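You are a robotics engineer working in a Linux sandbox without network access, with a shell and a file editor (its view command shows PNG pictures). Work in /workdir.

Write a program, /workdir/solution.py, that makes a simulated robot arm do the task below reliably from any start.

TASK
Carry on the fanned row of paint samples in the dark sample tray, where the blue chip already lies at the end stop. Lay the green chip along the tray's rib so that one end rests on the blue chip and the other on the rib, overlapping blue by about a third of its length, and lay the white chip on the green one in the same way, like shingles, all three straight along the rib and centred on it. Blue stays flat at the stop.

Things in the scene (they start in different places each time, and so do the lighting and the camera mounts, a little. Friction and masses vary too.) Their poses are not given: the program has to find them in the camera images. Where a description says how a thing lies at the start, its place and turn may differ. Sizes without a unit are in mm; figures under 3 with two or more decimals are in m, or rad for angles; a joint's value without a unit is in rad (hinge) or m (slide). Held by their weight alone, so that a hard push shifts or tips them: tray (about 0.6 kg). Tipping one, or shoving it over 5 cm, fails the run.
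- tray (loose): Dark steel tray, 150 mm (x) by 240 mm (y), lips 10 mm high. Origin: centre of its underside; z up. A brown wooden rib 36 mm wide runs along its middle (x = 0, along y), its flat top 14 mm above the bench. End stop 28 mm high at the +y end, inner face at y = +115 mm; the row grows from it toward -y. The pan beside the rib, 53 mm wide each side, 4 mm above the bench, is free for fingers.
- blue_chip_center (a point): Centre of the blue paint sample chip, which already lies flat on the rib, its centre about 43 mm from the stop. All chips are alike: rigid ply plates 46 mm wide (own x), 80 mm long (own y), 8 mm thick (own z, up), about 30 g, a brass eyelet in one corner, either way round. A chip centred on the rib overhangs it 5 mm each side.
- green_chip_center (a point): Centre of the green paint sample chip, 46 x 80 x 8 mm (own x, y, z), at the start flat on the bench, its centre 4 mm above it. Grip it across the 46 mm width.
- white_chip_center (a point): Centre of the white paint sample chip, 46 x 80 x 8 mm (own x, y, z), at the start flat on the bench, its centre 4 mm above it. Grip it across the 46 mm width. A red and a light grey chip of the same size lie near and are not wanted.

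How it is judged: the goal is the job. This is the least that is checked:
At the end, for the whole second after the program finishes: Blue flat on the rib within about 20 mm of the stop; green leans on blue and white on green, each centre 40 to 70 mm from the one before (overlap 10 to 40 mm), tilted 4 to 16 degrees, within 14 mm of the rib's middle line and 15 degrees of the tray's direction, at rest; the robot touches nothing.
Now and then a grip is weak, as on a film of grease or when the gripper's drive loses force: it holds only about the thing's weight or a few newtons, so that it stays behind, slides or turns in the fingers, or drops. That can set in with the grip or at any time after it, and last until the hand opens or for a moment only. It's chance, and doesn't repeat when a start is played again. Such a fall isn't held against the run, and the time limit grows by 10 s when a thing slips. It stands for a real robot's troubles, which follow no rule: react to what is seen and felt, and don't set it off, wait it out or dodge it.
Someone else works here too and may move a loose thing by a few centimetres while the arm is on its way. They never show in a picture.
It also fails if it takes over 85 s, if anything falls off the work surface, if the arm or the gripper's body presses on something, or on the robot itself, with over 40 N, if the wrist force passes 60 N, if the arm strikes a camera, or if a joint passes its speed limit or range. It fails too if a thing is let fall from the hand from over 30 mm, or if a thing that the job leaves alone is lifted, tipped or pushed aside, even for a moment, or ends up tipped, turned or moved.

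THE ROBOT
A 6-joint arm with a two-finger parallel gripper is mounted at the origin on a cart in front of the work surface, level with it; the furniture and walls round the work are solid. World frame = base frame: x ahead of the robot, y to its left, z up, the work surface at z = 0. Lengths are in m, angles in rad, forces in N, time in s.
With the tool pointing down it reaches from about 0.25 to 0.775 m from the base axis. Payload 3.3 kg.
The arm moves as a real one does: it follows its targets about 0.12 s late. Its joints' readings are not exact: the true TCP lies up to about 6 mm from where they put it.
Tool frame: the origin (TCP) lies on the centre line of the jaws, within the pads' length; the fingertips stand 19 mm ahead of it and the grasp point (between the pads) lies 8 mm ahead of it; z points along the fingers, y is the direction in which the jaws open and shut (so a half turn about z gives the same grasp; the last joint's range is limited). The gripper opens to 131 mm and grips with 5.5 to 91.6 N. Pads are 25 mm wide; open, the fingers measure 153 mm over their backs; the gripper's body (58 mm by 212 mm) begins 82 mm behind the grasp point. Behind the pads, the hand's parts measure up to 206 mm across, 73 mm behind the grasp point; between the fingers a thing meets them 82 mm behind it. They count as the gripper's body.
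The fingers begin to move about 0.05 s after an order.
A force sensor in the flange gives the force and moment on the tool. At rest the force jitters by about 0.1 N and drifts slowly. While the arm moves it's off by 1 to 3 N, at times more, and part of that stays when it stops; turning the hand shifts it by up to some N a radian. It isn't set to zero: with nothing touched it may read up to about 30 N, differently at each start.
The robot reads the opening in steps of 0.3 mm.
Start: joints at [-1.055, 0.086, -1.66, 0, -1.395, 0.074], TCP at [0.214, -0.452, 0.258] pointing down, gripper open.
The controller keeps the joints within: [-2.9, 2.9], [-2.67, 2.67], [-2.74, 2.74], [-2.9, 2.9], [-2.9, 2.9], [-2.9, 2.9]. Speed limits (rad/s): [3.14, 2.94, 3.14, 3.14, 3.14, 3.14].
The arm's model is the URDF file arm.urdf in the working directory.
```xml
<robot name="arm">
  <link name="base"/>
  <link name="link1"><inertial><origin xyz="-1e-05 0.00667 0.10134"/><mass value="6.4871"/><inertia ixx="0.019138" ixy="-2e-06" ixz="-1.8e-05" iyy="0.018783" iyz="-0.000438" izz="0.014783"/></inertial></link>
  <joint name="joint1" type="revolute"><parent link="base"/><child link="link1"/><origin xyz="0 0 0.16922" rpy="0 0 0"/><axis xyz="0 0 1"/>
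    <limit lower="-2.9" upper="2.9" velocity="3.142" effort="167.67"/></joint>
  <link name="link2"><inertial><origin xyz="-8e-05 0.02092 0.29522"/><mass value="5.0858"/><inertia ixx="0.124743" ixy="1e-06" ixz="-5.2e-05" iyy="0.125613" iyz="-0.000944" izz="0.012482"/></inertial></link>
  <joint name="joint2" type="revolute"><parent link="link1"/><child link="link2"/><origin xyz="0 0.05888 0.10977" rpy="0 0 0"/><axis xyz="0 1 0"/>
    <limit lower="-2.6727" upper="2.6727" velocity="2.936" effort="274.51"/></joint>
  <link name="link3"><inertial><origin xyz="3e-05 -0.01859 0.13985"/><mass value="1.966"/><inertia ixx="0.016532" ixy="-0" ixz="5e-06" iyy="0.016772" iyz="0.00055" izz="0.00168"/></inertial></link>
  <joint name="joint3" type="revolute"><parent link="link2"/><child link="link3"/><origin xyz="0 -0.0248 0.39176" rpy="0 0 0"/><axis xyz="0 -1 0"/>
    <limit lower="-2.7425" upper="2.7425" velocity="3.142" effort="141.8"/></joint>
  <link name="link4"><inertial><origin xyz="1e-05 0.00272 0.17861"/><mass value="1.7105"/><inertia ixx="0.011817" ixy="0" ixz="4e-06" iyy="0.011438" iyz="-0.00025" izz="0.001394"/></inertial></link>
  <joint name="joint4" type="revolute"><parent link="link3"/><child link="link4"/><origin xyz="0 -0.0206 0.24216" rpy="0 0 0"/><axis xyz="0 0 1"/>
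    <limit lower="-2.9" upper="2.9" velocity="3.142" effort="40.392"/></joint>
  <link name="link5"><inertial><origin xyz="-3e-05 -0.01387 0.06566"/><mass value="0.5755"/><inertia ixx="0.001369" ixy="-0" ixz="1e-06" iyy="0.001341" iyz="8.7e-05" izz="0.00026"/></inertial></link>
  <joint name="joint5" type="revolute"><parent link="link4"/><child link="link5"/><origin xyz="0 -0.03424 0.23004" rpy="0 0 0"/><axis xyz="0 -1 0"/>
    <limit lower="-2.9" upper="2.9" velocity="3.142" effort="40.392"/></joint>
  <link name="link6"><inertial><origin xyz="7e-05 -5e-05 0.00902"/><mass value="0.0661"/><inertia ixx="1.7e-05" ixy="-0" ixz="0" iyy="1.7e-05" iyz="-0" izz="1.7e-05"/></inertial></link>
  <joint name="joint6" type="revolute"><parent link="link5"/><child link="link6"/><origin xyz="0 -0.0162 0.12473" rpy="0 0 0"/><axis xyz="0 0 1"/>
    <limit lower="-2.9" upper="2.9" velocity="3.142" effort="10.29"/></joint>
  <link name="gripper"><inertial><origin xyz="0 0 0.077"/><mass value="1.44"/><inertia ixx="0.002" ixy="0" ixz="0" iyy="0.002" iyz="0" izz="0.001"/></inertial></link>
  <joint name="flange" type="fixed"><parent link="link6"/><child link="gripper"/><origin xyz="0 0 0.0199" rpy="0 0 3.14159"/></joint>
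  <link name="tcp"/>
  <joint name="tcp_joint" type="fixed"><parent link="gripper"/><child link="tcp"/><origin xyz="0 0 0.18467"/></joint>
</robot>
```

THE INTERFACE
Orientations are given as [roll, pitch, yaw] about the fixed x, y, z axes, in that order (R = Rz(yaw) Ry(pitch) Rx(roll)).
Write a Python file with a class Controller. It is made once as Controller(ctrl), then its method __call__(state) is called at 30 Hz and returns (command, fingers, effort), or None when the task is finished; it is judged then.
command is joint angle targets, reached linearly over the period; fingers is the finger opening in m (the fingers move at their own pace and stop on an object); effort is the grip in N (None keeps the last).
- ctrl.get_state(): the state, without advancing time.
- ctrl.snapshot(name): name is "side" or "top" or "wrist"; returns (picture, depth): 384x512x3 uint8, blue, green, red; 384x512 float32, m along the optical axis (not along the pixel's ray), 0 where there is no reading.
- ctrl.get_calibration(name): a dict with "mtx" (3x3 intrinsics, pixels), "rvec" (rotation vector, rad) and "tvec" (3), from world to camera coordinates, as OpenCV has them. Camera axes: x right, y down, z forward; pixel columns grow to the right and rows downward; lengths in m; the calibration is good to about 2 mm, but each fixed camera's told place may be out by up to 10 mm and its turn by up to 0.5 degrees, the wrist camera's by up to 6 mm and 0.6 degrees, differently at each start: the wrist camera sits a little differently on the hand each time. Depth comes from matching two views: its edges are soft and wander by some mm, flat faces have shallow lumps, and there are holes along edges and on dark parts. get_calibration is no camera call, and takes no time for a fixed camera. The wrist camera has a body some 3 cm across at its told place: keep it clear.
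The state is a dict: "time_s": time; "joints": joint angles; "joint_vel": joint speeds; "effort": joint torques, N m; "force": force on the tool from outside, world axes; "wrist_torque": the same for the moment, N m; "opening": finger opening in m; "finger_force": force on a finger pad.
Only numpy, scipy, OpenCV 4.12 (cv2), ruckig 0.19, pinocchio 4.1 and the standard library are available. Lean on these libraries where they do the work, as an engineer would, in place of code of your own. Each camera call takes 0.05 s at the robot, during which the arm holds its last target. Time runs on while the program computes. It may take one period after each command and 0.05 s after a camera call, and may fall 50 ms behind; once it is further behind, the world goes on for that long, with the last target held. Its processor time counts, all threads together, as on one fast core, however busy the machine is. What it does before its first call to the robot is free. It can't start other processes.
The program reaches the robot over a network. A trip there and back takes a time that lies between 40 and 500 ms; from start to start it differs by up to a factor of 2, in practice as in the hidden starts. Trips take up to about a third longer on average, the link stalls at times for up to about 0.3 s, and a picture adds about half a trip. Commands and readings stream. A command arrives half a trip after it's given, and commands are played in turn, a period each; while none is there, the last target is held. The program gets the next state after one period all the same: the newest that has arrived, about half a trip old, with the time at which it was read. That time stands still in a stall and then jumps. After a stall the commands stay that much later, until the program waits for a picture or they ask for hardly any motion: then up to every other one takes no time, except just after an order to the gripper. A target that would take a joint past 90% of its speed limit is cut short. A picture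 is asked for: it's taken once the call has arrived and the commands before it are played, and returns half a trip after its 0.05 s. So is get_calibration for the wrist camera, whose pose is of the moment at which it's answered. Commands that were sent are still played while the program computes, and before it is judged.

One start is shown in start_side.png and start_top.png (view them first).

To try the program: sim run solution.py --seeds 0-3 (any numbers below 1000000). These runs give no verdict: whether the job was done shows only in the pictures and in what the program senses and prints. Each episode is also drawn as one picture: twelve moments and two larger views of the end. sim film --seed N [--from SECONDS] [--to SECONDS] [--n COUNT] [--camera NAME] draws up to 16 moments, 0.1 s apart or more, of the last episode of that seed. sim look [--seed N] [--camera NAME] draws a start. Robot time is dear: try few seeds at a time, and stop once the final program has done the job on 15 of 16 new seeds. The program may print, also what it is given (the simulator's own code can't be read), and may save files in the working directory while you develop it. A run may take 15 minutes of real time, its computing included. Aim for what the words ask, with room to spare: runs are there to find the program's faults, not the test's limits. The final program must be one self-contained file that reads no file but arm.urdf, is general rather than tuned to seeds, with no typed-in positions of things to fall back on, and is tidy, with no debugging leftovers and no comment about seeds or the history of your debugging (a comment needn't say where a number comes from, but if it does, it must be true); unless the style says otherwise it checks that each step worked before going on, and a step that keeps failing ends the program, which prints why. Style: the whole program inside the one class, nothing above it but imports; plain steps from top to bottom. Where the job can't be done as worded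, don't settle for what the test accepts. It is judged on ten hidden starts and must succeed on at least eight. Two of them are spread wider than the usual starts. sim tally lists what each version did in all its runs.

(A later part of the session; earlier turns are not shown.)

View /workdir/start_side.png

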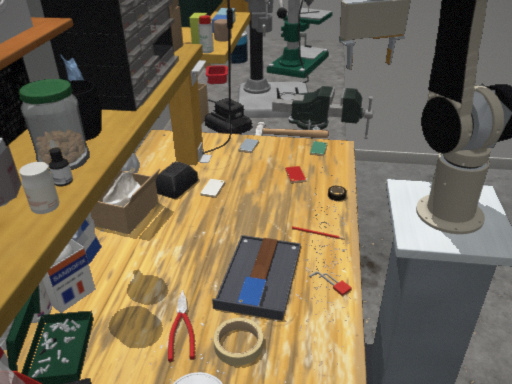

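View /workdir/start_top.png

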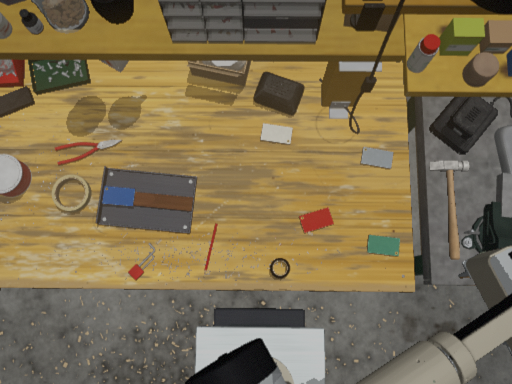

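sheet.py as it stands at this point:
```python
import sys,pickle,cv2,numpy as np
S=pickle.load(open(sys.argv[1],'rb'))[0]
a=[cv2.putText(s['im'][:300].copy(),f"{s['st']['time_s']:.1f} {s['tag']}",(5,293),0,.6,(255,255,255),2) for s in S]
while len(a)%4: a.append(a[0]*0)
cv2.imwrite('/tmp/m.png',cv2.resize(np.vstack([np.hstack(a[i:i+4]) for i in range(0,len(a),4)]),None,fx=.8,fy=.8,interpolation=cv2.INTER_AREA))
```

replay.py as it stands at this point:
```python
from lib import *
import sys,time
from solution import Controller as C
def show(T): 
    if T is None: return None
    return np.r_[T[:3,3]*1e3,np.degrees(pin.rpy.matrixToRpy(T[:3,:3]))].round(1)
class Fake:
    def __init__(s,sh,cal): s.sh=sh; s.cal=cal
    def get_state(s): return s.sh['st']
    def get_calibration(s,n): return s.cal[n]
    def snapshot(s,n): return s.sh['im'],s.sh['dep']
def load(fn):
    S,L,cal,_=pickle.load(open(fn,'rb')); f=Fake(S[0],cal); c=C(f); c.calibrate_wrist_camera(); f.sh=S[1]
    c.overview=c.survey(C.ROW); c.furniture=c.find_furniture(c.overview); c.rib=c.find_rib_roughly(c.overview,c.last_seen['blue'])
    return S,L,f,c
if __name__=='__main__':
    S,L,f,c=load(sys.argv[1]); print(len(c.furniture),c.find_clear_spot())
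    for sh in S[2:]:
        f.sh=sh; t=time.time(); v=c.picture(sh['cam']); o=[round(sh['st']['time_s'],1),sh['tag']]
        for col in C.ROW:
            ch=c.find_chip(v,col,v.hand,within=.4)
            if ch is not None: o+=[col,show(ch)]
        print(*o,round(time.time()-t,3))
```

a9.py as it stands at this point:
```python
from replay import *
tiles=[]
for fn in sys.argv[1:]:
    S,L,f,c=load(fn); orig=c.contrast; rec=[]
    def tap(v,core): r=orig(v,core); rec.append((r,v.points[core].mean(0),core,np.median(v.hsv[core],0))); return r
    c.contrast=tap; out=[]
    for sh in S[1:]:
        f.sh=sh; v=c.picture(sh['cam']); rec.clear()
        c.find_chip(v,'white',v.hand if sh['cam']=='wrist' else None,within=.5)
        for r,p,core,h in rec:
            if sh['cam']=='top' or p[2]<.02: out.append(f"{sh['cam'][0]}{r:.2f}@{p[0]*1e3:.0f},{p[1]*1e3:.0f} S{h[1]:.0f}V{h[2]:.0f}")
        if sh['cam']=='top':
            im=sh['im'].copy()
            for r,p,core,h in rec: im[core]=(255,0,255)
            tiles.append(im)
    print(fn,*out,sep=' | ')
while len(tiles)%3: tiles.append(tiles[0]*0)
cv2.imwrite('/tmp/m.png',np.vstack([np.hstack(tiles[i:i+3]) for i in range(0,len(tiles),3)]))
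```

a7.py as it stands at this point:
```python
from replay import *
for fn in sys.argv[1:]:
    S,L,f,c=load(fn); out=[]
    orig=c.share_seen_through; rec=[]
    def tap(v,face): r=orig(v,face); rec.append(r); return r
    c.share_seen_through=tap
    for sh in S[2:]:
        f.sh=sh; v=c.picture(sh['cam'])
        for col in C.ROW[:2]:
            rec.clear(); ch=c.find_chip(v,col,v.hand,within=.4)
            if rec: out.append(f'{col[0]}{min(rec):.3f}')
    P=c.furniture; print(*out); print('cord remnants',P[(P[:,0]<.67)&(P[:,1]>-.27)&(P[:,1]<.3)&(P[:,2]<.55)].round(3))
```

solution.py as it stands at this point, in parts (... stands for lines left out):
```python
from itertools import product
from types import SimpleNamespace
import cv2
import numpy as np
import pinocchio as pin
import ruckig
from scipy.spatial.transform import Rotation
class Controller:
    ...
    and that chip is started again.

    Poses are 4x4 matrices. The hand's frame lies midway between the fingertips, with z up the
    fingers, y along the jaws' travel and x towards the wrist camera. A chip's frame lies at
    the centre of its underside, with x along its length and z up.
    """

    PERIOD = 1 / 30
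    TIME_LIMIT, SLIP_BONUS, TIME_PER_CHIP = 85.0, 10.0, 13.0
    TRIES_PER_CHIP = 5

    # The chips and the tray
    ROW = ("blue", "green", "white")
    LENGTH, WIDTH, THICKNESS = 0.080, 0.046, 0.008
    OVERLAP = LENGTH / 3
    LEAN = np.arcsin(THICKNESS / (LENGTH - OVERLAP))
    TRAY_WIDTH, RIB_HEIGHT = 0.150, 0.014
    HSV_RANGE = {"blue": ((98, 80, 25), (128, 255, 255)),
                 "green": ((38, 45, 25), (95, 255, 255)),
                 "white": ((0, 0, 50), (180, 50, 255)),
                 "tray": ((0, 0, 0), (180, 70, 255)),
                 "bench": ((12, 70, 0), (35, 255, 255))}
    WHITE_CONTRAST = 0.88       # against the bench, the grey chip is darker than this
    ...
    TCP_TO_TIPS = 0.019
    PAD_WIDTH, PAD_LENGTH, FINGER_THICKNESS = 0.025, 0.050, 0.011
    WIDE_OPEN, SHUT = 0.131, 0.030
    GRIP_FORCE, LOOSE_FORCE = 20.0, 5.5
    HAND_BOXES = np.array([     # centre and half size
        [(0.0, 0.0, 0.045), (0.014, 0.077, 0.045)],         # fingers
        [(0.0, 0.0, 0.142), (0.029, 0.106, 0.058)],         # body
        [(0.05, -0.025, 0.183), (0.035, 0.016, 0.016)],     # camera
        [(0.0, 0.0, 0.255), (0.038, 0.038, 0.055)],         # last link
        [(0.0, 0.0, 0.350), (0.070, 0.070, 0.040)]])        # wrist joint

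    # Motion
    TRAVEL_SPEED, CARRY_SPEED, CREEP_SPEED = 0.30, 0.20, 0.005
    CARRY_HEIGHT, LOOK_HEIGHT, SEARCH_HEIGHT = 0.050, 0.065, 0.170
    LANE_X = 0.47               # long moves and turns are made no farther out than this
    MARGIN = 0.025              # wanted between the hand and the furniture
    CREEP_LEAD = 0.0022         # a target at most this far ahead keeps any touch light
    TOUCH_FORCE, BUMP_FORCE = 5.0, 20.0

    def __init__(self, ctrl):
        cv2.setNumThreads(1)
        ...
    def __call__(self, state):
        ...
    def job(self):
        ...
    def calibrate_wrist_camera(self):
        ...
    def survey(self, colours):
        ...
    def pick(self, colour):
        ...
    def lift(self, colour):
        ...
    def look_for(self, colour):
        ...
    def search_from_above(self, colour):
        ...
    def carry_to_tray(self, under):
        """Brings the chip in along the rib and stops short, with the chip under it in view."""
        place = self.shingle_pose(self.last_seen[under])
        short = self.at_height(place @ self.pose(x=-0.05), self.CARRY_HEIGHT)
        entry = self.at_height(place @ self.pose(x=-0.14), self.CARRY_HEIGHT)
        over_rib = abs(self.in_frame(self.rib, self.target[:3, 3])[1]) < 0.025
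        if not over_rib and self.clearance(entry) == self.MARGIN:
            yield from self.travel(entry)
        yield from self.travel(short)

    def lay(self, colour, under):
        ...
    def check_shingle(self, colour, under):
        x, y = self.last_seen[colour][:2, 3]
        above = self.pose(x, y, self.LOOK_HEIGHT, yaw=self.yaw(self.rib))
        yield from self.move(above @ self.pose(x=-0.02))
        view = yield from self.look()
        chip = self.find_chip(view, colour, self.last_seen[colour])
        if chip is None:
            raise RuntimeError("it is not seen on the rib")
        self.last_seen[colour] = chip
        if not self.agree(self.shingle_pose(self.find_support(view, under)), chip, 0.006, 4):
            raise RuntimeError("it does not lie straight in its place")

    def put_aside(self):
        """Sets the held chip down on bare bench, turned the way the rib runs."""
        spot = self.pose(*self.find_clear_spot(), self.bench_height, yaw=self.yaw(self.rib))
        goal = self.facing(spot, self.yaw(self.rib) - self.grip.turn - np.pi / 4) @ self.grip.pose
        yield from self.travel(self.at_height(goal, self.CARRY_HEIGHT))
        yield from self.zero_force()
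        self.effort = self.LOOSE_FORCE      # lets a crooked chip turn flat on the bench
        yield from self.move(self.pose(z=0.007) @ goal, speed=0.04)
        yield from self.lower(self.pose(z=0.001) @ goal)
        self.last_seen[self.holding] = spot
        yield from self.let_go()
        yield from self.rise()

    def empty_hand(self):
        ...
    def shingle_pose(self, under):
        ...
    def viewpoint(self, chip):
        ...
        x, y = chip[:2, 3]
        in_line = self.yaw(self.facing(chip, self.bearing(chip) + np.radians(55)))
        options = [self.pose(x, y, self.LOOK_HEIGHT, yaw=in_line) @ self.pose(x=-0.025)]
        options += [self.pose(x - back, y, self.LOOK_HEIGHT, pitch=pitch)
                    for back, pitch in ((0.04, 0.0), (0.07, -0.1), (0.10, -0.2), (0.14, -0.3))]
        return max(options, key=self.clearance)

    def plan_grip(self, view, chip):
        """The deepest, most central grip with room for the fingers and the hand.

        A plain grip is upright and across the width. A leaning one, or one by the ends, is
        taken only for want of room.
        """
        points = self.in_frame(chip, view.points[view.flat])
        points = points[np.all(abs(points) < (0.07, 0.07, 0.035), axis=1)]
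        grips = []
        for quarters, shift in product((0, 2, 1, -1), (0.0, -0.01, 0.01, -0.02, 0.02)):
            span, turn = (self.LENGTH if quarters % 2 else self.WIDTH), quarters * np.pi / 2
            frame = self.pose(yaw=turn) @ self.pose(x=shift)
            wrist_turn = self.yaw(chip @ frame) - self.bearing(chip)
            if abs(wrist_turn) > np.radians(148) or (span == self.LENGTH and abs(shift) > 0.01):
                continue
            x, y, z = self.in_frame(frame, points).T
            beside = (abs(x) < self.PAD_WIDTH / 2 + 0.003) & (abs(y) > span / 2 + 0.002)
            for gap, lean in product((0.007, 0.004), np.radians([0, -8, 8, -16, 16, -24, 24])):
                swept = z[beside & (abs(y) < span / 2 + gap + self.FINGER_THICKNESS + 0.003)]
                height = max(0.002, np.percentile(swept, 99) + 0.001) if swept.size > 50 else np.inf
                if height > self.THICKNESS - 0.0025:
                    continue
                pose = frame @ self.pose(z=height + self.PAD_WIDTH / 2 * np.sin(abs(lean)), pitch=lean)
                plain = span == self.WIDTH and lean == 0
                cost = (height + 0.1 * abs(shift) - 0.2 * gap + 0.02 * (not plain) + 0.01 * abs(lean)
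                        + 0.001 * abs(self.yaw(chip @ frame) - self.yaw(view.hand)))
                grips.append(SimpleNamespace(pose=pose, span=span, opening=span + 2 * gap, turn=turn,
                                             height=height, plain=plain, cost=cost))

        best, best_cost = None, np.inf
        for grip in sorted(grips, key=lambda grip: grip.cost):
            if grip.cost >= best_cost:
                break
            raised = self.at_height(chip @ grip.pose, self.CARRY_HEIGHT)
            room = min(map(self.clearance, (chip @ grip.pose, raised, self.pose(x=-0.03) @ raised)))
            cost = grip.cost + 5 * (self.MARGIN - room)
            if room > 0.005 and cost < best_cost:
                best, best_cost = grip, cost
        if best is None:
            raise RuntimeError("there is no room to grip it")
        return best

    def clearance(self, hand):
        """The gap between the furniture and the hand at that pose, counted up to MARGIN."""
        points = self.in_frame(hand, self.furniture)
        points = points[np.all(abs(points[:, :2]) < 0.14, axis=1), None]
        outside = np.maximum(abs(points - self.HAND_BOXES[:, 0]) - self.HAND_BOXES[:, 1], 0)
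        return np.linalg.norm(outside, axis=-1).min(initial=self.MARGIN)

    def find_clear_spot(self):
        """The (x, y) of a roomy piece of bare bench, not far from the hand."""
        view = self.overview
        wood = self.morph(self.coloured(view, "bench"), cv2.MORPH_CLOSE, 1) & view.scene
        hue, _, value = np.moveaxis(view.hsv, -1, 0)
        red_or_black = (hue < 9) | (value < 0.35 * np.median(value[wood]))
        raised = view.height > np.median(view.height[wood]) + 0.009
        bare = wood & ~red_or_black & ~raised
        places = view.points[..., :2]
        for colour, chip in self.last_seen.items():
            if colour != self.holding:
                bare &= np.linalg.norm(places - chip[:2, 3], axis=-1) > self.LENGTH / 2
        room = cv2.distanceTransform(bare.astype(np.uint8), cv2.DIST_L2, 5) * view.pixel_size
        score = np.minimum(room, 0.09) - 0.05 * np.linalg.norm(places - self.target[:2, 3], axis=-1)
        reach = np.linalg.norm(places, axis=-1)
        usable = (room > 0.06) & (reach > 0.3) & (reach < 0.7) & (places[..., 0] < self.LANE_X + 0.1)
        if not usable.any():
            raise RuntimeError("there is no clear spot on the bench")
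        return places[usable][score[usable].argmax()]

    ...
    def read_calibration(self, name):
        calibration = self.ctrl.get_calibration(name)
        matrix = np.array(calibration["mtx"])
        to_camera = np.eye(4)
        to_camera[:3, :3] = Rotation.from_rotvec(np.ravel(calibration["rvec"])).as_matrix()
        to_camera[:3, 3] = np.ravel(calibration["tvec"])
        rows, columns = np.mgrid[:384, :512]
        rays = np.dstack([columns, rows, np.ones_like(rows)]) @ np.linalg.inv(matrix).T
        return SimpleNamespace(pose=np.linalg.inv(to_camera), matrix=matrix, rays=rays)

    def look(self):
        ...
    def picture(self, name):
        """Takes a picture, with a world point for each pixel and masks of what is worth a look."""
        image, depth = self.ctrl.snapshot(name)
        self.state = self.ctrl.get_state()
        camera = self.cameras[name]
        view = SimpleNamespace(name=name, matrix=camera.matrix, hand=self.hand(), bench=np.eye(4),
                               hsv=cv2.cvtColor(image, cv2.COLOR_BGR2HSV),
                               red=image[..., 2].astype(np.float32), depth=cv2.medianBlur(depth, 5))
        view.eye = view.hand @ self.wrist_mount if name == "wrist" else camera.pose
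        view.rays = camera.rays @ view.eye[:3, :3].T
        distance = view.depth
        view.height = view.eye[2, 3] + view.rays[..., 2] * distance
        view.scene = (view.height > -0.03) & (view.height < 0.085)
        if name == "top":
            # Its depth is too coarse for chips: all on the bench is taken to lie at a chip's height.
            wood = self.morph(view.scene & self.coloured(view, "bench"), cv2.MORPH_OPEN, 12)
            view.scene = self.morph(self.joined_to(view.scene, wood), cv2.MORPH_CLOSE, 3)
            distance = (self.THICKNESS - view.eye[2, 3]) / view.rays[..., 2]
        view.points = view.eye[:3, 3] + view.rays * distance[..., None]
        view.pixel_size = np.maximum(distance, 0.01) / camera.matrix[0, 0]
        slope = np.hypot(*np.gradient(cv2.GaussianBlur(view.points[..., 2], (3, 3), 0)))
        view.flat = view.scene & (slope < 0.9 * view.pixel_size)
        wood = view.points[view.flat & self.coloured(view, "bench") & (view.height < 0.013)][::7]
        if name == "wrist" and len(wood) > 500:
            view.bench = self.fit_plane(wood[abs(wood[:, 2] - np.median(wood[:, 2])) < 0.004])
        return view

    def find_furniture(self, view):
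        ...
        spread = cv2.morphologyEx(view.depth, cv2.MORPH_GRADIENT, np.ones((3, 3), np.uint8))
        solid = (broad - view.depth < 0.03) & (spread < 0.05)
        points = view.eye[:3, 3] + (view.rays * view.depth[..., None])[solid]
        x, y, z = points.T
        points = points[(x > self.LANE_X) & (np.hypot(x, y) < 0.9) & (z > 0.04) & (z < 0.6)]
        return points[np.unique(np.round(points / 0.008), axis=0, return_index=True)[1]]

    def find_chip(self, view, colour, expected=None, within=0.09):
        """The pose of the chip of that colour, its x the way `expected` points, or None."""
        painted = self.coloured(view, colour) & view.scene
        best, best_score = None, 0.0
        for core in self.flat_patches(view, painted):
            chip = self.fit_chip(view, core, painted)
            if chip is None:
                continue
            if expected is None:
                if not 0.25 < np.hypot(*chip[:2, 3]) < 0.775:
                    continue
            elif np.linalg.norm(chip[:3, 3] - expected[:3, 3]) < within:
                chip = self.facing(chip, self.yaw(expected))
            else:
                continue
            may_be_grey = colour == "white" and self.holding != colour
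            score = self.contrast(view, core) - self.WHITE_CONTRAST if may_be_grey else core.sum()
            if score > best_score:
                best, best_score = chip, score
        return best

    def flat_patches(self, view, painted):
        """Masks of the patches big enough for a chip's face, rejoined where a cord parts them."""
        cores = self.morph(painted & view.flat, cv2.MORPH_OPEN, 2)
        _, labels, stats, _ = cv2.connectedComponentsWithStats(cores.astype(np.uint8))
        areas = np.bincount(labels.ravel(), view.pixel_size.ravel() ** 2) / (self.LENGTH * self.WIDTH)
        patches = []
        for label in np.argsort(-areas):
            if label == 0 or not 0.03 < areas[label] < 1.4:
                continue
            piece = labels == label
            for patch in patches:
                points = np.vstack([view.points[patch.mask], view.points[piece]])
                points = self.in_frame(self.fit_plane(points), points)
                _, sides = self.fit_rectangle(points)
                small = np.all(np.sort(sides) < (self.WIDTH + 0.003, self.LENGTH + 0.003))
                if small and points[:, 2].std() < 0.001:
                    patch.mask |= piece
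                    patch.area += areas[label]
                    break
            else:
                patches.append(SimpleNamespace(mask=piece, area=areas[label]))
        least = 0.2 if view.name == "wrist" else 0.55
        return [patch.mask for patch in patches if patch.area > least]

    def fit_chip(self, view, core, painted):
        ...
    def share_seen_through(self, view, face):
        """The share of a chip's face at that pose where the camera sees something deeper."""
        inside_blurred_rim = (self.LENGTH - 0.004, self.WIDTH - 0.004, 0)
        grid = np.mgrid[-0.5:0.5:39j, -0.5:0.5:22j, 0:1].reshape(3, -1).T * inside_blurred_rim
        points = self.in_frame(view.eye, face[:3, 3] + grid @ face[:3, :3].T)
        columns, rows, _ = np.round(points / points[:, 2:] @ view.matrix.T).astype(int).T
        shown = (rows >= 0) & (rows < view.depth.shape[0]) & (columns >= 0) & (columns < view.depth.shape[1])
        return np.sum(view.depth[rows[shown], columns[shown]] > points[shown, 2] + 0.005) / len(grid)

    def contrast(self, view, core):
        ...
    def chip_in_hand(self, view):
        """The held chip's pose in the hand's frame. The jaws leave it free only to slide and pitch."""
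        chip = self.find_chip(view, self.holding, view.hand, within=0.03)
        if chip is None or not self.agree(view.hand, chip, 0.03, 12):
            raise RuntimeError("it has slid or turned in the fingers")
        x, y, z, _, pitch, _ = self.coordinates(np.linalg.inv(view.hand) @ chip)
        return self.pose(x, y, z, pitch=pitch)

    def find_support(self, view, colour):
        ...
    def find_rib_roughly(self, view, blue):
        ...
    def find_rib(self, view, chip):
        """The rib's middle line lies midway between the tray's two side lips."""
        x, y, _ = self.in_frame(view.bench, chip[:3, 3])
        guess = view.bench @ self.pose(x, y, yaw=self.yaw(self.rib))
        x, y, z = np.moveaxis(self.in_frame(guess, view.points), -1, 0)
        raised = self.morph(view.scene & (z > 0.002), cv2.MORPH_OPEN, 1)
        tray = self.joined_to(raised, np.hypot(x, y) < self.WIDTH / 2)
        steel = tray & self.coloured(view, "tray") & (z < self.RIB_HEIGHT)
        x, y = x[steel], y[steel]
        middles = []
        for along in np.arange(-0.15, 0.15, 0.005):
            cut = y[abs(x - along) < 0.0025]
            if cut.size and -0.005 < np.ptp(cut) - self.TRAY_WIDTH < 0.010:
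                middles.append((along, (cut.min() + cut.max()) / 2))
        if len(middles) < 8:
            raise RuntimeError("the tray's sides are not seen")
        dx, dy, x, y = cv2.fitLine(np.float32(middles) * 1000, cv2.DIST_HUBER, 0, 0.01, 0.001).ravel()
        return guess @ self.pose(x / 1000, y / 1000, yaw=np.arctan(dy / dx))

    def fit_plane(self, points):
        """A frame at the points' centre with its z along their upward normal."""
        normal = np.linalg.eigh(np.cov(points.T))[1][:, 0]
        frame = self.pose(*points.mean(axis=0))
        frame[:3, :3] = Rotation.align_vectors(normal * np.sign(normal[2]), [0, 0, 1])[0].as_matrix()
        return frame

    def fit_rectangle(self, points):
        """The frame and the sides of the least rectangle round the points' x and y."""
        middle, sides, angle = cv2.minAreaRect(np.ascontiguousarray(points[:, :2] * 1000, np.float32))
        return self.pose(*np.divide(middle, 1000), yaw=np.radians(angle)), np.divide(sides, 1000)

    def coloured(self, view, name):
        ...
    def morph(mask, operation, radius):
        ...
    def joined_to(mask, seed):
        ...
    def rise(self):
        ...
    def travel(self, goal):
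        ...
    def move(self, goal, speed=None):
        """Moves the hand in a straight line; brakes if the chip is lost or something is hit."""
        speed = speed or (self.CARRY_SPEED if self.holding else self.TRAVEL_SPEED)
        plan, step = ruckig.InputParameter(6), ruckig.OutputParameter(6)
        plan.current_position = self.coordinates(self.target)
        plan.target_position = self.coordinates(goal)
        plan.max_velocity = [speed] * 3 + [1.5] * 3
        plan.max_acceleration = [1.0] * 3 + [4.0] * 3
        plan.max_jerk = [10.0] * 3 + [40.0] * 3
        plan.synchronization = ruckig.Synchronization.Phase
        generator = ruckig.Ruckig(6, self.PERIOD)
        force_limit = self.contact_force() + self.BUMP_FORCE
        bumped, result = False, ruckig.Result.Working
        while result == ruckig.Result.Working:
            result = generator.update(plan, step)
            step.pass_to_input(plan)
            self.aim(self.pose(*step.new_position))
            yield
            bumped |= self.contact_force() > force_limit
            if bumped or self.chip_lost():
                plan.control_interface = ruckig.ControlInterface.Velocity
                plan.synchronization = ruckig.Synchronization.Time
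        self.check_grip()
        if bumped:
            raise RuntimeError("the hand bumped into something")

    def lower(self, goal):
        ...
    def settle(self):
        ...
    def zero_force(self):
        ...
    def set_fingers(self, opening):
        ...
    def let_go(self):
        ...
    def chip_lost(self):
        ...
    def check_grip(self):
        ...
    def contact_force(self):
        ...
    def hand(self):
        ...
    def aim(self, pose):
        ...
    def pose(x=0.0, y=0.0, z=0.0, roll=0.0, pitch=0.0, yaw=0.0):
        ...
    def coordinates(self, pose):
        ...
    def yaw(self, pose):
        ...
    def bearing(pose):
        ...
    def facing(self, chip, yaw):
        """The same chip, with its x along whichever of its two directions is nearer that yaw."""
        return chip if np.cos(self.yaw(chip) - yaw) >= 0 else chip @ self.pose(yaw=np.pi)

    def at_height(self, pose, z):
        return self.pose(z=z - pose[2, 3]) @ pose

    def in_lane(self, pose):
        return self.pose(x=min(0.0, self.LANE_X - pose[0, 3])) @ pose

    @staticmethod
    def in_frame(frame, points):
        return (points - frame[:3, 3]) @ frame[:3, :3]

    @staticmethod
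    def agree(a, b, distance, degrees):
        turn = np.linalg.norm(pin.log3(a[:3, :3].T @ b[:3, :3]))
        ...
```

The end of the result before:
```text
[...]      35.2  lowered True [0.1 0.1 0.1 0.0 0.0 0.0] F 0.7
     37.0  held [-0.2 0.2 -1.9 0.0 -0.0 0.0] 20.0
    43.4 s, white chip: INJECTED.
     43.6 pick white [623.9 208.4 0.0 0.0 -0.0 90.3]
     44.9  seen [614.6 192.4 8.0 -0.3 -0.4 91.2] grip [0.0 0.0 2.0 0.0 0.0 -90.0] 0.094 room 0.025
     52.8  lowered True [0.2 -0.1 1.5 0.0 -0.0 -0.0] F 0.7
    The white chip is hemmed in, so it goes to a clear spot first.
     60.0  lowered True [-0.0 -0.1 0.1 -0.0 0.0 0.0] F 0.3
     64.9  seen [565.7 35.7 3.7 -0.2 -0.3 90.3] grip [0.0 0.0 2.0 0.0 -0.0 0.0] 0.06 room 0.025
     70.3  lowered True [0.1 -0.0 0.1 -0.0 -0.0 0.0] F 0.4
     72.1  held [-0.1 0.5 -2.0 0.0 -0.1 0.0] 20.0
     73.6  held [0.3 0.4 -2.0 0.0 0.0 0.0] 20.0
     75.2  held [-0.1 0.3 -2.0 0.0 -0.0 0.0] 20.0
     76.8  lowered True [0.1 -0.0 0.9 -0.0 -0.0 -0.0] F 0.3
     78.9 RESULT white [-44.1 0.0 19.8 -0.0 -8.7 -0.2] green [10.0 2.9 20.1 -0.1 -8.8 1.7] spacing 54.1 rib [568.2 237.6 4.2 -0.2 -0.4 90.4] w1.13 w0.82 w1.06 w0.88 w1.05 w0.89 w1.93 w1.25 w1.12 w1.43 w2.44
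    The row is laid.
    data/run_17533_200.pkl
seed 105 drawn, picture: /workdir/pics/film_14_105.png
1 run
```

```bash
cd /workdir; python3 sheet.py data/run_17533_200.pkl; cat > a10.py <<'E'
from replay import *
import glob
W={'top':[],'wrist':[]};G={'top':[],'wrist':[]}
for fn in glob.glob('data/run_*'):
    S,L,f,c=load(fn); rec=[]
    def tap(view,core):
        s=c
        near, far = np.round(np.array([0.006, 0.014]) / np.median(view.pixel_size[core])).astype(int)
        inside = s.morph(core, cv2.MORPH_ERODE, 1)
        around = s.morph(core, cv2.MORPH_DILATE, far) & ~s.morph(core, cv2.MORPH_DILATE, near)
        rim, window = core & ~inside, (2 * far + 1, 2 * far + 1)
        means = [(cv2.blur(view.red * mask, window)[rim] + 1e-6)/(cv2.blur(mask.astype(np.float32), window)[rim] + 1e-6) for mask in (inside, around)]
        rec.append((view.points[core].mean(0),np.percentile(means[0]/means[1],[30,50,70]))); return rec[-1][1][0]
    c.contrast=tap; grey=None
    for sh in S[1:]:
        f.sh=sh; v=c.picture(sh['cam']); rec.clear()
        c.find_chip(v,'white',v.hand if sh['cam']=='wrist' else None,within=.5)
        if grey is None: grey=min(rec,key=lambda r:r[1][0])[0]
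        for p,r in rec:
            if p[2]<.02: (G if np.linalg.norm(p-grey)<.04 else W)[sh['cam']].append(r)
for k in W: print(k,len(W[k]),len(G[k]),'\nwhite lowest',np.sort(W[k],0)[:4].T,'\ngrey highest',np.sort(G[k],0)[-4:].T)
E
python3 a10.py
```

View /tmp/m.png

```text
top 9 9 
white lowest [[1.0173 1.0526 1.055  1.0655]
 [1.0224 1.0771 1.0808 1.0841]
 [1.0436 1.1036 1.1075 1.1096]] 
grey highest [[0.8142 0.8168 0.8203 0.8276]
 [0.8311 0.8385 0.8392 0.8475]
 [0.8522 0.8606 0.8627 0.8714]]
wrist 46 26 
white lowest [[0.8212 0.8223 0.8767 0.8935]
 [0.922  1.0179 1.035  1.0808]
 [1.0765 1.081  1.1155 1.1179]] 
grey highest [[0.7383 0.7414 0.7833 0.8277]
 [0.7784 0.8093 0.8762 1.0099]
 [0.8223 0.8503 1.5731 1.7644]]
```

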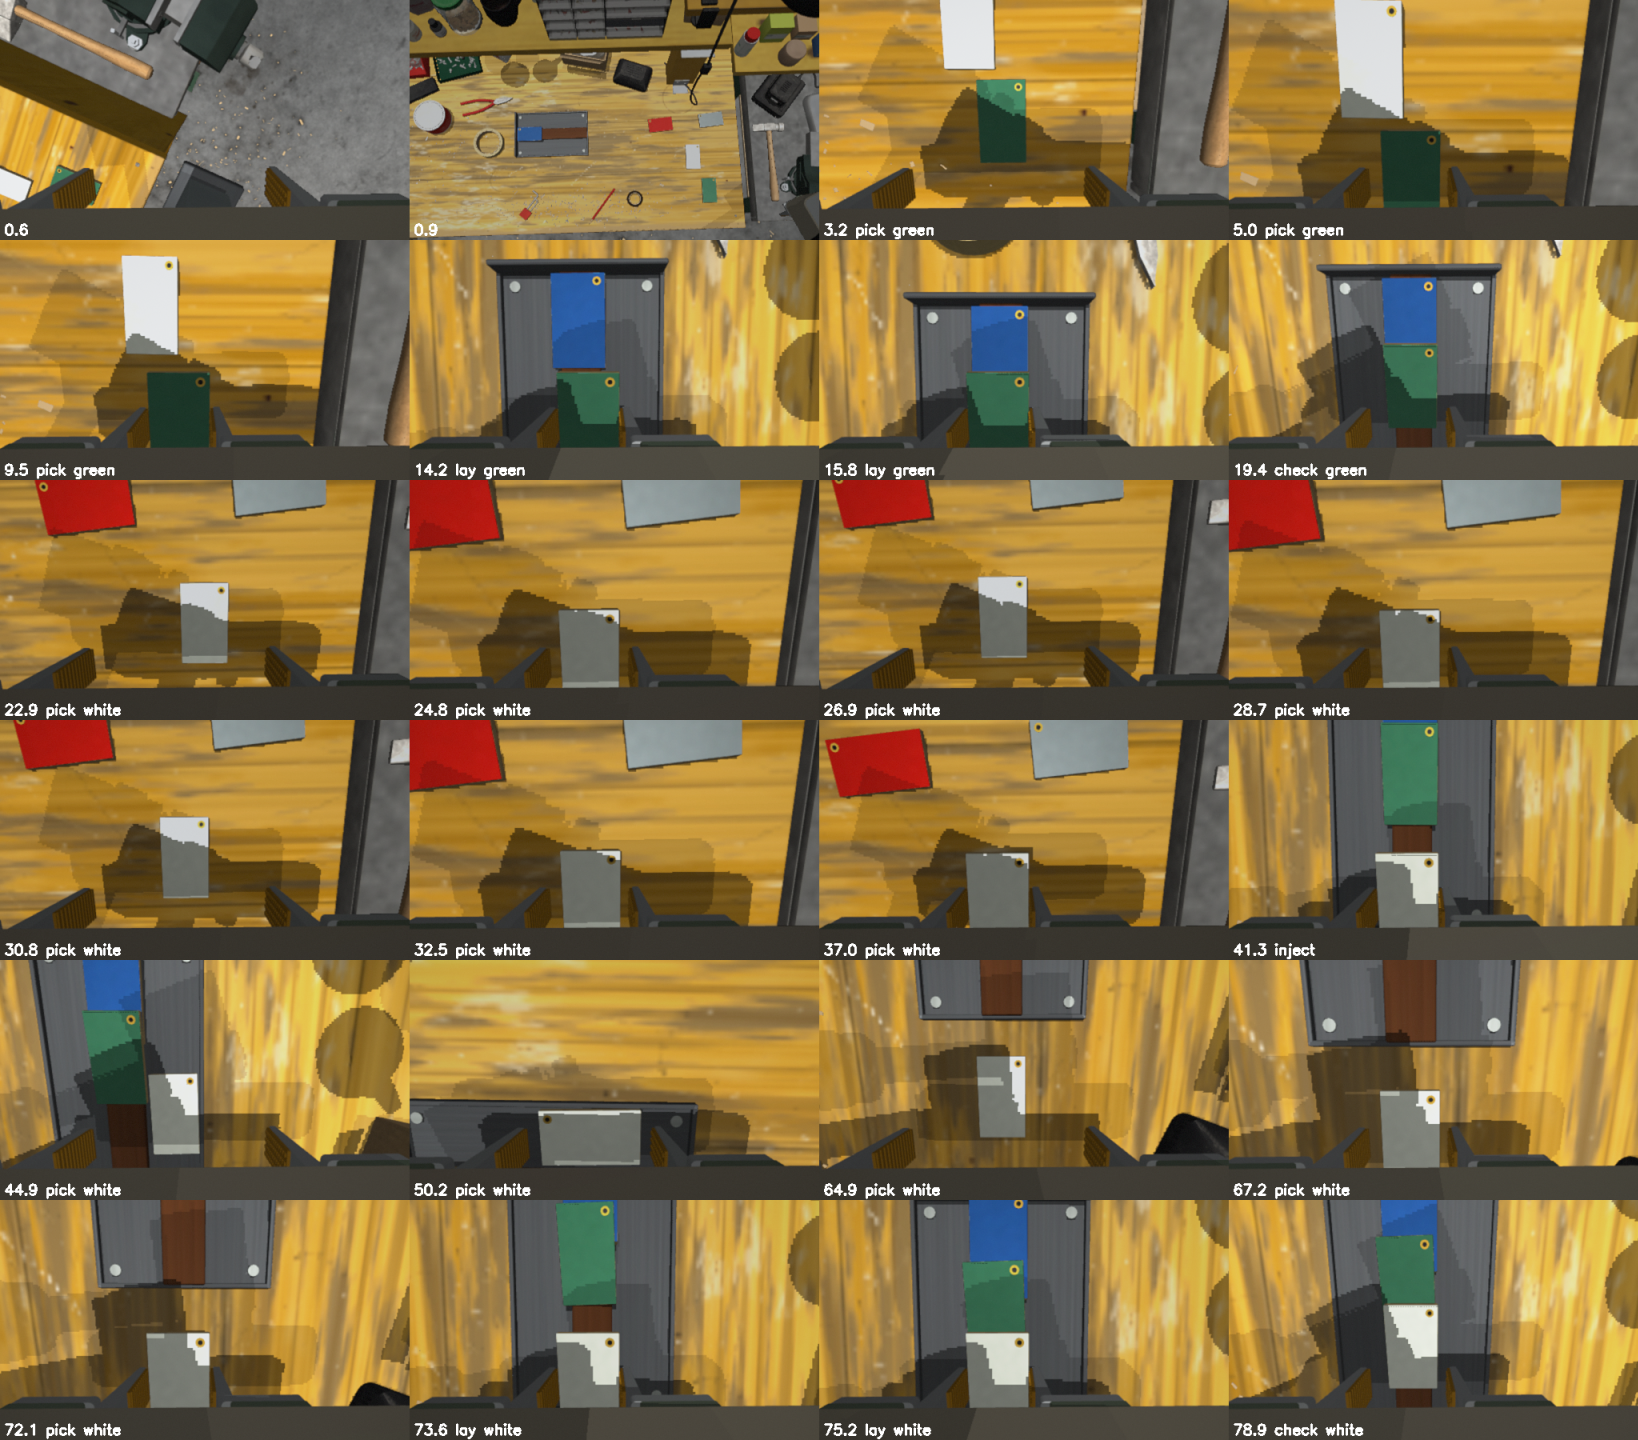

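```bash
cd /workdir; python3 - <<'E'
s=open('/workdir/solution.py').read()
a=s.index("    def find_chip(self"); b=s.index("    def flat_patches")
s=s[:a]+'''    def find_chip(self, view, colour, expected=None, within=0.09):
        """The pose of the chip of that colour, its x the way `expected` points, or None."""
        painted = self.coloured(view, colour) & view.scene
        best, best_score = None, 0.0
        for core in self.flat_patches(view, painted):
            chip = self.fit_chip(view, core, painted)
            if chip is None:
                continue
            distance = np.inf
            if expected is not None:
                chip = self.facing(chip, self.yaw(expected))
                distance = np.linalg.norm(chip[:3, 3] - expected[:3, 3])
                if distance > within:
                    continue
            score = core.sum()
            if colour == "white":
                # The grey chip has the same hue. White is brighter, or lies where white lay.
                score = self.contrast(view, core)
                if score < self.WHITE_CONTRAST and distance > 0.03:
                    continue
            if score > best_score:
                best, best_score = chip, score
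        return best

'''+s[b:]
s=s.replace("""            view.scene = self.morph(self.joined_to(view.scene, wood), cv2.MORPH_CLOSE, 3)
            distance = (self.THICKNESS - view.eye[2, 3]) / view.rays[..., 2]
        view.points = view.eye[:3, 3] + view.rays * distance[..., None]
""","""            view.scene = self.morph(self.joined_to(view.scene, wood), cv2.MORPH_CLOSE, 3)
            distance = (self.THICKNESS - view.eye[2, 3]) / view.rays[..., 2]
        view.points = view.eye[:3, 3] + view.rays * distance[..., None]
        view.scene &= np.hypot(view.points[..., 0], view.points[..., 1]) < self.REACH + self.WIDTH
""")
s=s.replace("    LANE_X = 0.47 ","    REACH = 0.775\n    LANE_X = 0.47 ")
s=s.replace("place @ self.pose(x=-0.14)","place @ self.pose(x=-0.17)")
s=s.replace("""        usable = (room > 0.06) & (reach > 0.3) & (reach < 0.7) & (places[..., 0] < self.LANE_X + 0.1)
""","""        usable = (room > 0.06) & (abs(reach - 0.52) < 0.16) & (places[..., 0] < self.LANE_X + 0.1)
""")
s=s.replace("""        if not self.agree(self.shingle_pose(self.find_support(view, under)), chip, 0.006, 4):
            raise RuntimeError("it does not lie straight in its place")
""","""        support = self.find_support(view, under)
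        if not self.agree(self.shingle_pose(support), chip, 0.006, 4):
            raise RuntimeError("it does not lie straight in its place")
        along, aside, _, _, pitch, yaw = self.coordinates(np.linalg.inv(self.rib) @ chip)
        overlap = self.LENGTH - (self.in_frame(self.rib, support[:3, 3])[0] - along)
        skew = np.degrees(np.arcsin(np.sin(yaw)))
        print(f"The {colour} chip overlaps {under} by {overlap * 1000:.0f} mm, tilted "
              f"{-np.degrees(pitch):.1f} deg, off line by {aside * 1000:.1f} mm and {skew:.1f} deg.")
""")
open('/workdir/solution.py','w').write(s)
E
cat > fuzz.py <<'E'
from replay import *
import glob
S,L,f,c=load('data/run_17533_200.pkl'); rng=np.random.default_rng(0)
q0=c.joints.copy(); c.free_force=c.state['force']; worst=0; qmax=np.zeros(6); errs={}; low=1
f.sh=S[2]; v=c.picture('wrist'); ch=c.find_chip(v,'green',v.hand); pts=c.in_frame(ch,v.points); v.flat&=np.linalg.norm(pts,axis=-1)<.2; v.flat&=pts[...,2]<.002
def run(g,brake=None):
    global worst,qmax,low
    for i,_ in enumerate(g):
        worst=max(worst,(abs(c.joints-run.q)*30/c.model.velocityLimit).max()); run.q=c.joints.copy(); qmax=np.maximum(qmax,abs(c.joints))
        if i%4==0: run.room=min(run.room,c.clearance(c.target))
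        if i==brake: c.free_force=c.state['force']+30
tight=[]
for n in range(250):
    c.joints=q0.copy(); run.q=q0.copy(); c.target=c.parked; c.free_force=c.state['force']; run.room=1; stage='look'
    T=c.pose(rng.uniform(.29,.65),rng.uniform(-.35,.05),0,yaw=rng.uniform(-3.2,3.2))
    c.rib=c.pose(rng.uniform(.36,.58),rng.uniform(.1,.45),0,yaw=np.radians(90+rng.uniform(-35,35))); c.last_seen['blue']=c.at_height(c.rib,.014)
    try:
        run(c.travel(c.viewpoint(T))); v.points=pts@T[:3,:3].T+T[:3,3]; v.hand=c.target; stage='plan'
        g=c.plan_grip(v,T); c.grip=g; stage='grip'
        run(c.travel(c.at_height(T@g.pose,.05))); run(c.move(T@g.pose)); run(c.move(T@g.pose@c.pose(*rng.normal(size=6)*10.**rng.uniform(-14,-3,6)))); run(c.rise())
        if not g.plain:
            stage='aside'; a=rng.uniform(-.7,.5); r=rng.uniform(.36,.55); spot=c.pose(r*np.cos(a),r*np.sin(a),yaw=c.yaw(c.rib))
            goal=c.facing(spot,c.yaw(c.rib)-g.turn-np.pi/4)@g.pose; run(c.travel(c.at_height(goal,.05))); run(c.move(goal)); run(c.travel(c.viewpoint(spot)))
        stage='carry'; run(c.carry_to_tray('blue')); stage='park'
        if run.room<.015: tight.append((show(T)[[0,1,5]].tolist(),show(c.rib)[[0,1,5]].tolist(),round(run.room,3)))
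        run(c.move(c.in_lane(c.parked)),brake=int(rng.integers(1,60)))
    except Exception as e:
        k=(stage,type(e).__name__,str(e)[:50]); errs.setdefault(k,[]).append(show(T)[[0,1,5]].tolist())
print(worst,qmax); print(*tight,sep='\n')
for k,e in errs.items(): print(k,len(e),e[:5] if 'bump' not in k[2] else '')
E
python3 fuzz.py; python3 a9.py data/run_*.pkl | cut -c1-110; python3 a6.py | tail -1; awk 'length>100{print FILENAME": "FNR": "length}' solution.py
```

```text
0.9838263145328372 [1.0599 0.7566 2.7133 0.5247 1.4002 2.6758]
([589.0, -280.8, 31.7], [570.9, 350.8, 123.6], np.float64(0.0))
([388.7, -47.6, -23.7], [576.2, 250.1, 113.6], np.float64(0.005))
([626.7, -76.1, -48.7], [560.4, 389.7, 114.9], np.float64(0.009))
([584.5, -211.8, 70.3], [577.5, 345.6, 118.5], np.float64(0.0))
([610.3, 29.0, -116.3], [543.6, 402.0, 121.3], np.float64(0.009))
([368.4, -64.0, -142.8], [578.2, 107.6, 124.4], np.float64(0.0))
([306.3, 40.5, -16.6], [546.9, 158.7, 120.5], np.float64(0.007))
([337.1, -176.6, -159.3], [572.7, 153.6, 116.5], np.float64(0.004))
([342.6, -252.8, 155.3], [559.4, 316.3, 118.4], np.float64(0.004))
([501.9, -23.3, 177.2], [551.0, 441.1, 124.2], np.float64(0.001))
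([570.1, -313.6, -59.5], [548.1, 358.3, 121.6], np.float64(0.007))
([522.4, -57.8, -137.5], [562.3, 439.0, 114.5], np.float64(0.011))
('park', 'RuntimeError', 'the hand bumped into something') 248 
('aside', 'RuntimeError', 'the arm cannot reach there') 2 [[641.5, -276.1, 146.3], [633.0, -276.7, -68.4]]
data/run_15958_786.pkl | t1.05@327,-326 S3V172 | t0.82@445,-171 S9V138 | w1.10@322,-331 S22V134 | w0.71@435,-1
data/run_16758_97.pkl | t1.02@528,-225 S8V183 | t0.83@416,-162 S10V149 | w1.08@542,-234 S13V171 | w1.16@537,-2
data/run_16987_546.pkl | t1.07@422,-140 S24V109 | t0.77@474,-296 S10V122 | w0.67@475,-286 S15V98 | w1.12@426,-
data/run_17049_446.pkl | t1.07@584,-212 S4V193 | t0.81@449,-308 S12V145 | w1.10@590,-201 S11V183 | w1.13@593,-
data/run_17053_96.pkl | t1.07@447,-171 S13V195 | t0.81@433,-307 S12V151 | w0.68@438,-296 S18V115 | w1.08@448,-
data/run_17063_280.pkl | t1.27@606,-35 S14V198 | t0.82@419,-125 S13V137 | w1.38@599,-53 S29V185 | w1.33@604,-6
data/run_17297_522.pkl | t1.06@597,-164 S1V187 | t0.78@498,-187 S9V144 | t1.00@781,-26 S11V56 | w0.71@497,-208
data/run_17404_68.pkl | t1.20@422,-303 S9V200 | t0.78@569,-147 S16V140 | w0.70@580,-152 S14V129 | w0.69@581,-1
data/run_17533_200.pkl | t1.07@482,-218 S4V190 | t0.78@605,-287 S14V146 | w1.12@466,-235 S4V232 | w1.08@478,-2
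0.63 0 ['plain hy0 l-0 r25 back25/25 0.04s', 'wide hy45 l-8 r25 back18/25 0.08s', 'ends hy0 l-8 r25 back40/25 0.07s', 'ends hy45 l-8 r25 back40/25 0.07s']
solution.py: 272: 101
solution.py: 340: 103
solution.py: 342: 101
solution.py: 344: 101
solution.py: 419: 101
solution.py: 471: 102
solution.py: 521: 109
solution.py: 522: 101
solution.py: 526: 101
solution.py: 531: 104
solution.py: 535: 103
solution.py: 582: 102
solution.py: 589: 101
solution.py: 594: 102
```

```bash
cd /workdir; python3 - <<'E'
s=open('/workdir/solution.py').read()
def rep(a,b):
    global s
    assert s.count(a)==1,a
    s=s.replace(a,b)
rep("""            # Its depth is too coarse for chips: all on the bench is taken to lie at a chip's height.
            wood = self.morph(view.scene & self.coloured(view, "bench"), cv2.MORPH_OPEN, 12)
            view.scene = self.morph(self.joined_to(view.scene, wood), cv2.MORPH_CLOSE, 3)
""","""            # Its depth is too coarse for chips: all low things are taken to be at a chip's height.
            wood = self.morph(view.scene & self.coloured(view, "bench"), cv2.MORPH_OPEN, 6)
            low = view.scene & (view.height < np.median(view.height[wood]) + 0.038)
            view.scene = self.morph(self.joined_to(low, wood), cv2.MORPH_CLOSE, 3)
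""")
rep("""        view.scene &= np.hypot(view.points[..., 0], view.points[..., 1]) < self.REACH + self.WIDTH
""","")
rep("""            distance = np.inf
            if expected""","""            if np.hypot(*chip[:2, 3]) > self.REACH:
                continue
            distance = np.inf
            if expected""")
rep("""            if chip is None:
                continue
            if np.hypot(*chip[:2, 3]) > self.REACH:
""","""            if chip is None or np.hypot(*chip[:2, 3]) > self.REACH:
""")
rep("""        short = self.at_height(place @ self.pose(x=-0.05), self.CARRY_HEIGHT)
        entry = self.at_height(place @ self.pose(x=-0.17), self.CARRY_HEIGHT)
""","""        entry, *stops = [self.at_height(place @ self.pose(x=-back), self.CARRY_HEIGHT)
                         for back in (0.17, 0.05, 0.025, 0.0)]
""")
rep("yield from self.travel(short)","yield from self.travel(max(stops, key=self.clearance))")
rep('''        """Sets the held chip down on bare bench, turned the way the rib runs."""
        spot = self.pose(*self.find_clear_spot(), self.bench_height, yaw=self.yaw(self.rib))
        goal = self.facing(spot, self.yaw(self.rib) - self.grip.turn - np.pi / 4) @ self.grip.pose
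''','''        """Sets the held chip down on bare bench, with the hand turned the way the rib runs."""
        x, y = self.find_clear_spot()
        spot = self.pose(x, y, self.bench_height, yaw=self.yaw(self.rib) - self.grip.turn)
        goal = spot @ self.grip.pose
''')
rep('''    def in_lane(self, pose):
        return self.pose(x=min(0.0, self.LANE_X - pose[0, 3])) @ pose
''','''    def in_lane(self, pose):
        """The nearest pose in which the hand can turn freely: drawn in and nearly upright."""
        x, y, z, roll, pitch, yaw = self.coordinates(pose)
        return self.pose(min(x, self.LANE_X), y, z, *np.clip((roll, pitch), -0.16, 0.16), yaw)
''')
rep("[speed] * 3 + [1.5] * 3","[speed] * 3 + [0.8, 0.8, 1.4]")
a=s.index("    def plan_grip(self"); b=s.index("    def clearance(self")
s=s[:a]+'''    def plan_grip(self, view, chip):
        """The best of the possible grips that also keeps the hand clear of the furniture."""
        best, best_cost = None, np.inf
        for grip in sorted(self.possible_grips(view, chip), key=lambda grip: grip.cost):
            if grip.cost >= best_cost:
                break
            raised = self.at_height(chip @ grip.pose, self.CARRY_HEIGHT)
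            way_out = (chip @ grip.pose, raised, self.pose(x=-0.03) @ raised)
            room = min(map(self.clearance, way_out))
            cost = grip.cost + 5 * (self.MARGIN - room)
            if room > 0.005 and cost < best_cost:
                best, best_cost = grip, cost
        if best is None:
            raise RuntimeError("there is no room to grip it")
        return best

    def possible_grips(self, view, chip):
        """Yields the grips with room for the fingers; deep, central and plain ones cost least.

        A plain grip is upright and across the width; the others lean or take the chip's ends.
        """
        points = self.in_frame(chip, view.points[view.flat])
        points = points[np.all(abs(points) < (0.07, 0.07, 0.035), axis=1)]
        for quarters, shift in product((0, 2, 1, -1), (0.0, -0.01, 0.01, -0.02, 0.02)):
            span, turn = (self.LENGTH if quarters % 2 else self.WIDTH), quarters * np.pi / 2
            frame = self.pose(yaw=turn) @ self.pose(x=shift)
            yaw = self.yaw(chip @ frame)
            past_wrist_range = abs(yaw - self.bearing(chip)) > np.radians(148)
            if past_wrist_range or (span == self.LENGTH and abs(shift) > 0.01):
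                continue
            x, y, z = self.in_frame(frame, points).T
            beside = (abs(x) < self.PAD_WIDTH / 2 + 0.003) & (abs(y) > span / 2 + 0.002)
            for gap in (0.007, 0.004):
                swept = z[beside & (abs(y) < span / 2 + gap + self.FINGER_THICKNESS + 0.003)]
                height = max(0.002, np.percentile(swept, 99) + 0.001) if swept.size > 50 else np.inf
                if height > self.THICKNESS - 0.0025:
                    continue
                for lean in np.radians([0, -8, 8, -16, 16, -24, 24]):
                    corner_dip = self.PAD_WIDTH / 2 * np.sin(abs(lean))
                    plain = span == self.WIDTH and lean == 0
                    cost = (height + 0.1 * abs(shift) - 0.2 * gap + 0.02 * (not plain)
                            + 0.01 * abs(lean) + 0.001 * abs(yaw - self.yaw(view.hand)))
                    yield SimpleNamespace(pose=frame @ self.pose(z=height + corner_dip, pitch=lean),
                                          span=span, opening=span + 2 * gap, turn=turn,
                                          height=height, plain=plain, cost=cost)

'''+s[b:]
rep("""        _, labels, stats, _ = cv2.connectedComponentsWithStats(cores.astype(np.uint8))
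        areas = np.bincount(labels.ravel(), view.pixel_size.ravel() ** 2) / (self.LENGTH * self.WIDTH)
""","""        labels = cv2.connectedComponents(cores.astype(np.uint8))[1]
        areas = np.bincount(labels.ravel(), view.pixel_size.ravel() ** 2) / self.LENGTH / self.WIDTH
""")
rep("""        shown = (rows >= 0) & (rows < view.depth.shape[0]) & (columns >= 0) & (columns < view.depth.shape[1])
        return np.sum(view.depth[rows[shown], columns[shown]] > points[shown, 2] + 0.005) / len(grid)
""","""        bordered = np.pad(view.depth, 1)
        seen = bordered[(rows + 1).clip(0, self.ROWS + 1), (columns + 1).clip(0, self.COLUMNS + 1)]
        return np.mean(seen > points[:, 2] + 0.005)
""")
rep("np.mgrid[:384, :512]","np.mgrid[:self.ROWS, :self.COLUMNS]")
rep("    PERIOD = 1 / 30\n","    PERIOD = 1 / 30\n    ROWS, COLUMNS = 384, 512\n")
rep("""        near, far = np.round(np.array([0.006, 0.014]) / np.median(view.pixel_size[core])).astype(int)
""","""        near, far = (round(gap / np.median(view.pixel_size[core])) for gap in (0.006, 0.014))
""")
rep("""        means = [(cv2.blur(view.red * mask, window)[rim] + 1e-6)
                 / (cv2.blur(mask.astype(np.float32), window)[rim] + 1e-6) for mask in (inside, around)]
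        return np.percentile(means[0] / means[1], 30)
""","""        own, other = ((cv2.blur(view.red * mask, window)[rim] + 1e-3)
                      / (cv2.blur(mask.astype(np.float32), window)[rim] + 1e-3)
                      for mask in (inside, around))
        return np.percentile(own / other, 30)
""")
rep("The held chip's pose in the hand's frame. The jaws leave it free only to slide and pitch.","The held chip's pose in the hand's frame; between the jaws it can neither roll nor yaw.")
rep("""        dx, dy, x, y = cv2.fitLine(np.float32(middles) * 1000, cv2.DIST_HUBER, 0, 0.01, 0.001).ravel()
""","""        line = cv2.fitLine(np.float32(middles) * 1000, cv2.DIST_HUBER, 0, 0.01, 0.001)
        dx, dy, x, y = line.ravel()
""")
rep("""        frame[:3, :3] = Rotation.align_vectors(normal * np.sign(normal[2]), [0, 0, 1])[0].as_matrix()
""","""        tilt, _ = Rotation.align_vectors(np.copysign(1, normal[2]) * normal, [0, 0, 1])
        frame[:3, :3] = tilt.as_matrix()
""")
rep("""        middle, sides, angle = cv2.minAreaRect(np.ascontiguousarray(points[:, :2] * 1000, np.float32))
""","""        millimetres = np.ascontiguousarray(points[:, :2] * 1000, np.float32)
        middle, sides, angle = cv2.minAreaRect(millimetres)
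""")
open('/workdir/solution.py','w').write(s)
s=open('/workdir/fuzz.py').read()
rep("spot=c.pose(r*np.cos(a),r*np.sin(a),yaw=c.yaw(c.rib))","spot=c.pose(r*np.cos(a),r*np.sin(a),yaw=c.yaw(c.rib)-g.turn)")
rep("goal=c.facing(spot,c.yaw(c.rib)-g.turn-np.pi/4)@g.pose","goal=spot@g.pose")
rep("range(250)","range(500)")
open('/workdir/fuzz.py','w').write(s)
E
python3 fuzz.py; python3 a9.py data/run_*.pkl | cut -c1-110; python3 a6.py | tail -1; python3 a7.py data/run_17533_200.pkl; awk 'length>100{print FILENAME": "FNR": "length}' solution.py
```

```text
0.785970542243795 [1.0594 0.7507 2.5561 0.5821 1.4002 2.8433]
([589.0, -280.8, 31.7], [570.9, 350.8, 123.6], np.float64(0.005))
([584.5, -211.8, 70.3], [577.5, 345.6, 118.5], np.float64(0.006))
([368.4, -64.0, -142.8], [578.2, 107.6, 124.4], np.float64(0.002))
([410.9, -114.5, 116.1], [576.3, 403.9, 123.2], np.float64(0.004))
([295.3, -311.6, 18.8], [578.5, 390.7, 122.6], np.float64(0.004))
('park', 'RuntimeError', 'the hand bumped into something') 500 
data/run_15958_786.pkl | t1.05@327,-326 S3V172 | t0.82@445,-171 S9V138 | w1.10@322,-331 S22V134 | w0.72@435,-1
data/run_16758_97.pkl | t1.02@528,-225 S8V183 | t0.83@416,-162 S10V149 | w1.09@542,-234 S13V171 | w1.16@537,-2
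data/run_16987_546.pkl | t1.07@422,-140 S24V109 | t0.77@474,-296 S10V122 | w0.67@475,-286 S15V98 | w1.13@426,-
data/run_17049_446.pkl | t1.08@584,-212 S4V193 | t0.81@449,-308 S12V145 | w1.11@590,-201 S11V183 | w1.13@593,-
data/run_17053_96.pkl | t1.08@447,-171 S13V195 | t0.81@433,-307 S12V151 | w0.68@438,-296 S18V115 | w1.08@448,-
data/run_17063_280.pkl | t1.27@606,-35 S14V198 | t0.82@419,-125 S13V137 | w1.39@599,-53 S29V185 | w1.34@604,-6
data/run_17297_522.pkl | t1.06@597,-164 S1V187 | t0.78@498,-187 S9V144 | w0.71@497,-208 S10V127 | w0.70@498,-2
data/run_17404_68.pkl | t1.20@422,-303 S9V200 | t0.78@569,-147 S16V140 | w0.70@580,-152 S14V129 | w0.69@581,-1
data/run_17533_200.pkl | t1.07@482,-218 S4V190 | t0.78@605,-287 S14V146 | w1.12@466,-235 S4V232 | w1.09@478,-2
0.63 0 ['plain hy0 l-0 r25 back25/25 0.03s', 'wide hy45 l-8 r25 back18/25 0.07s', 'ends hy0 l-8 r25 back40/25 0.07s', 'ends hy45 l-8 r25 back40/25 0.08s']
g0.000 g0.000 g0.000 b0.006 g0.001 b0.000 g0.000 b0.001 g0.005 g0.005 b0.001 g0.007 g0.002 b0.000 g0.001 g0.001
cord remnants []
solution.py: 273: 101
solution.py: 543: 101
```

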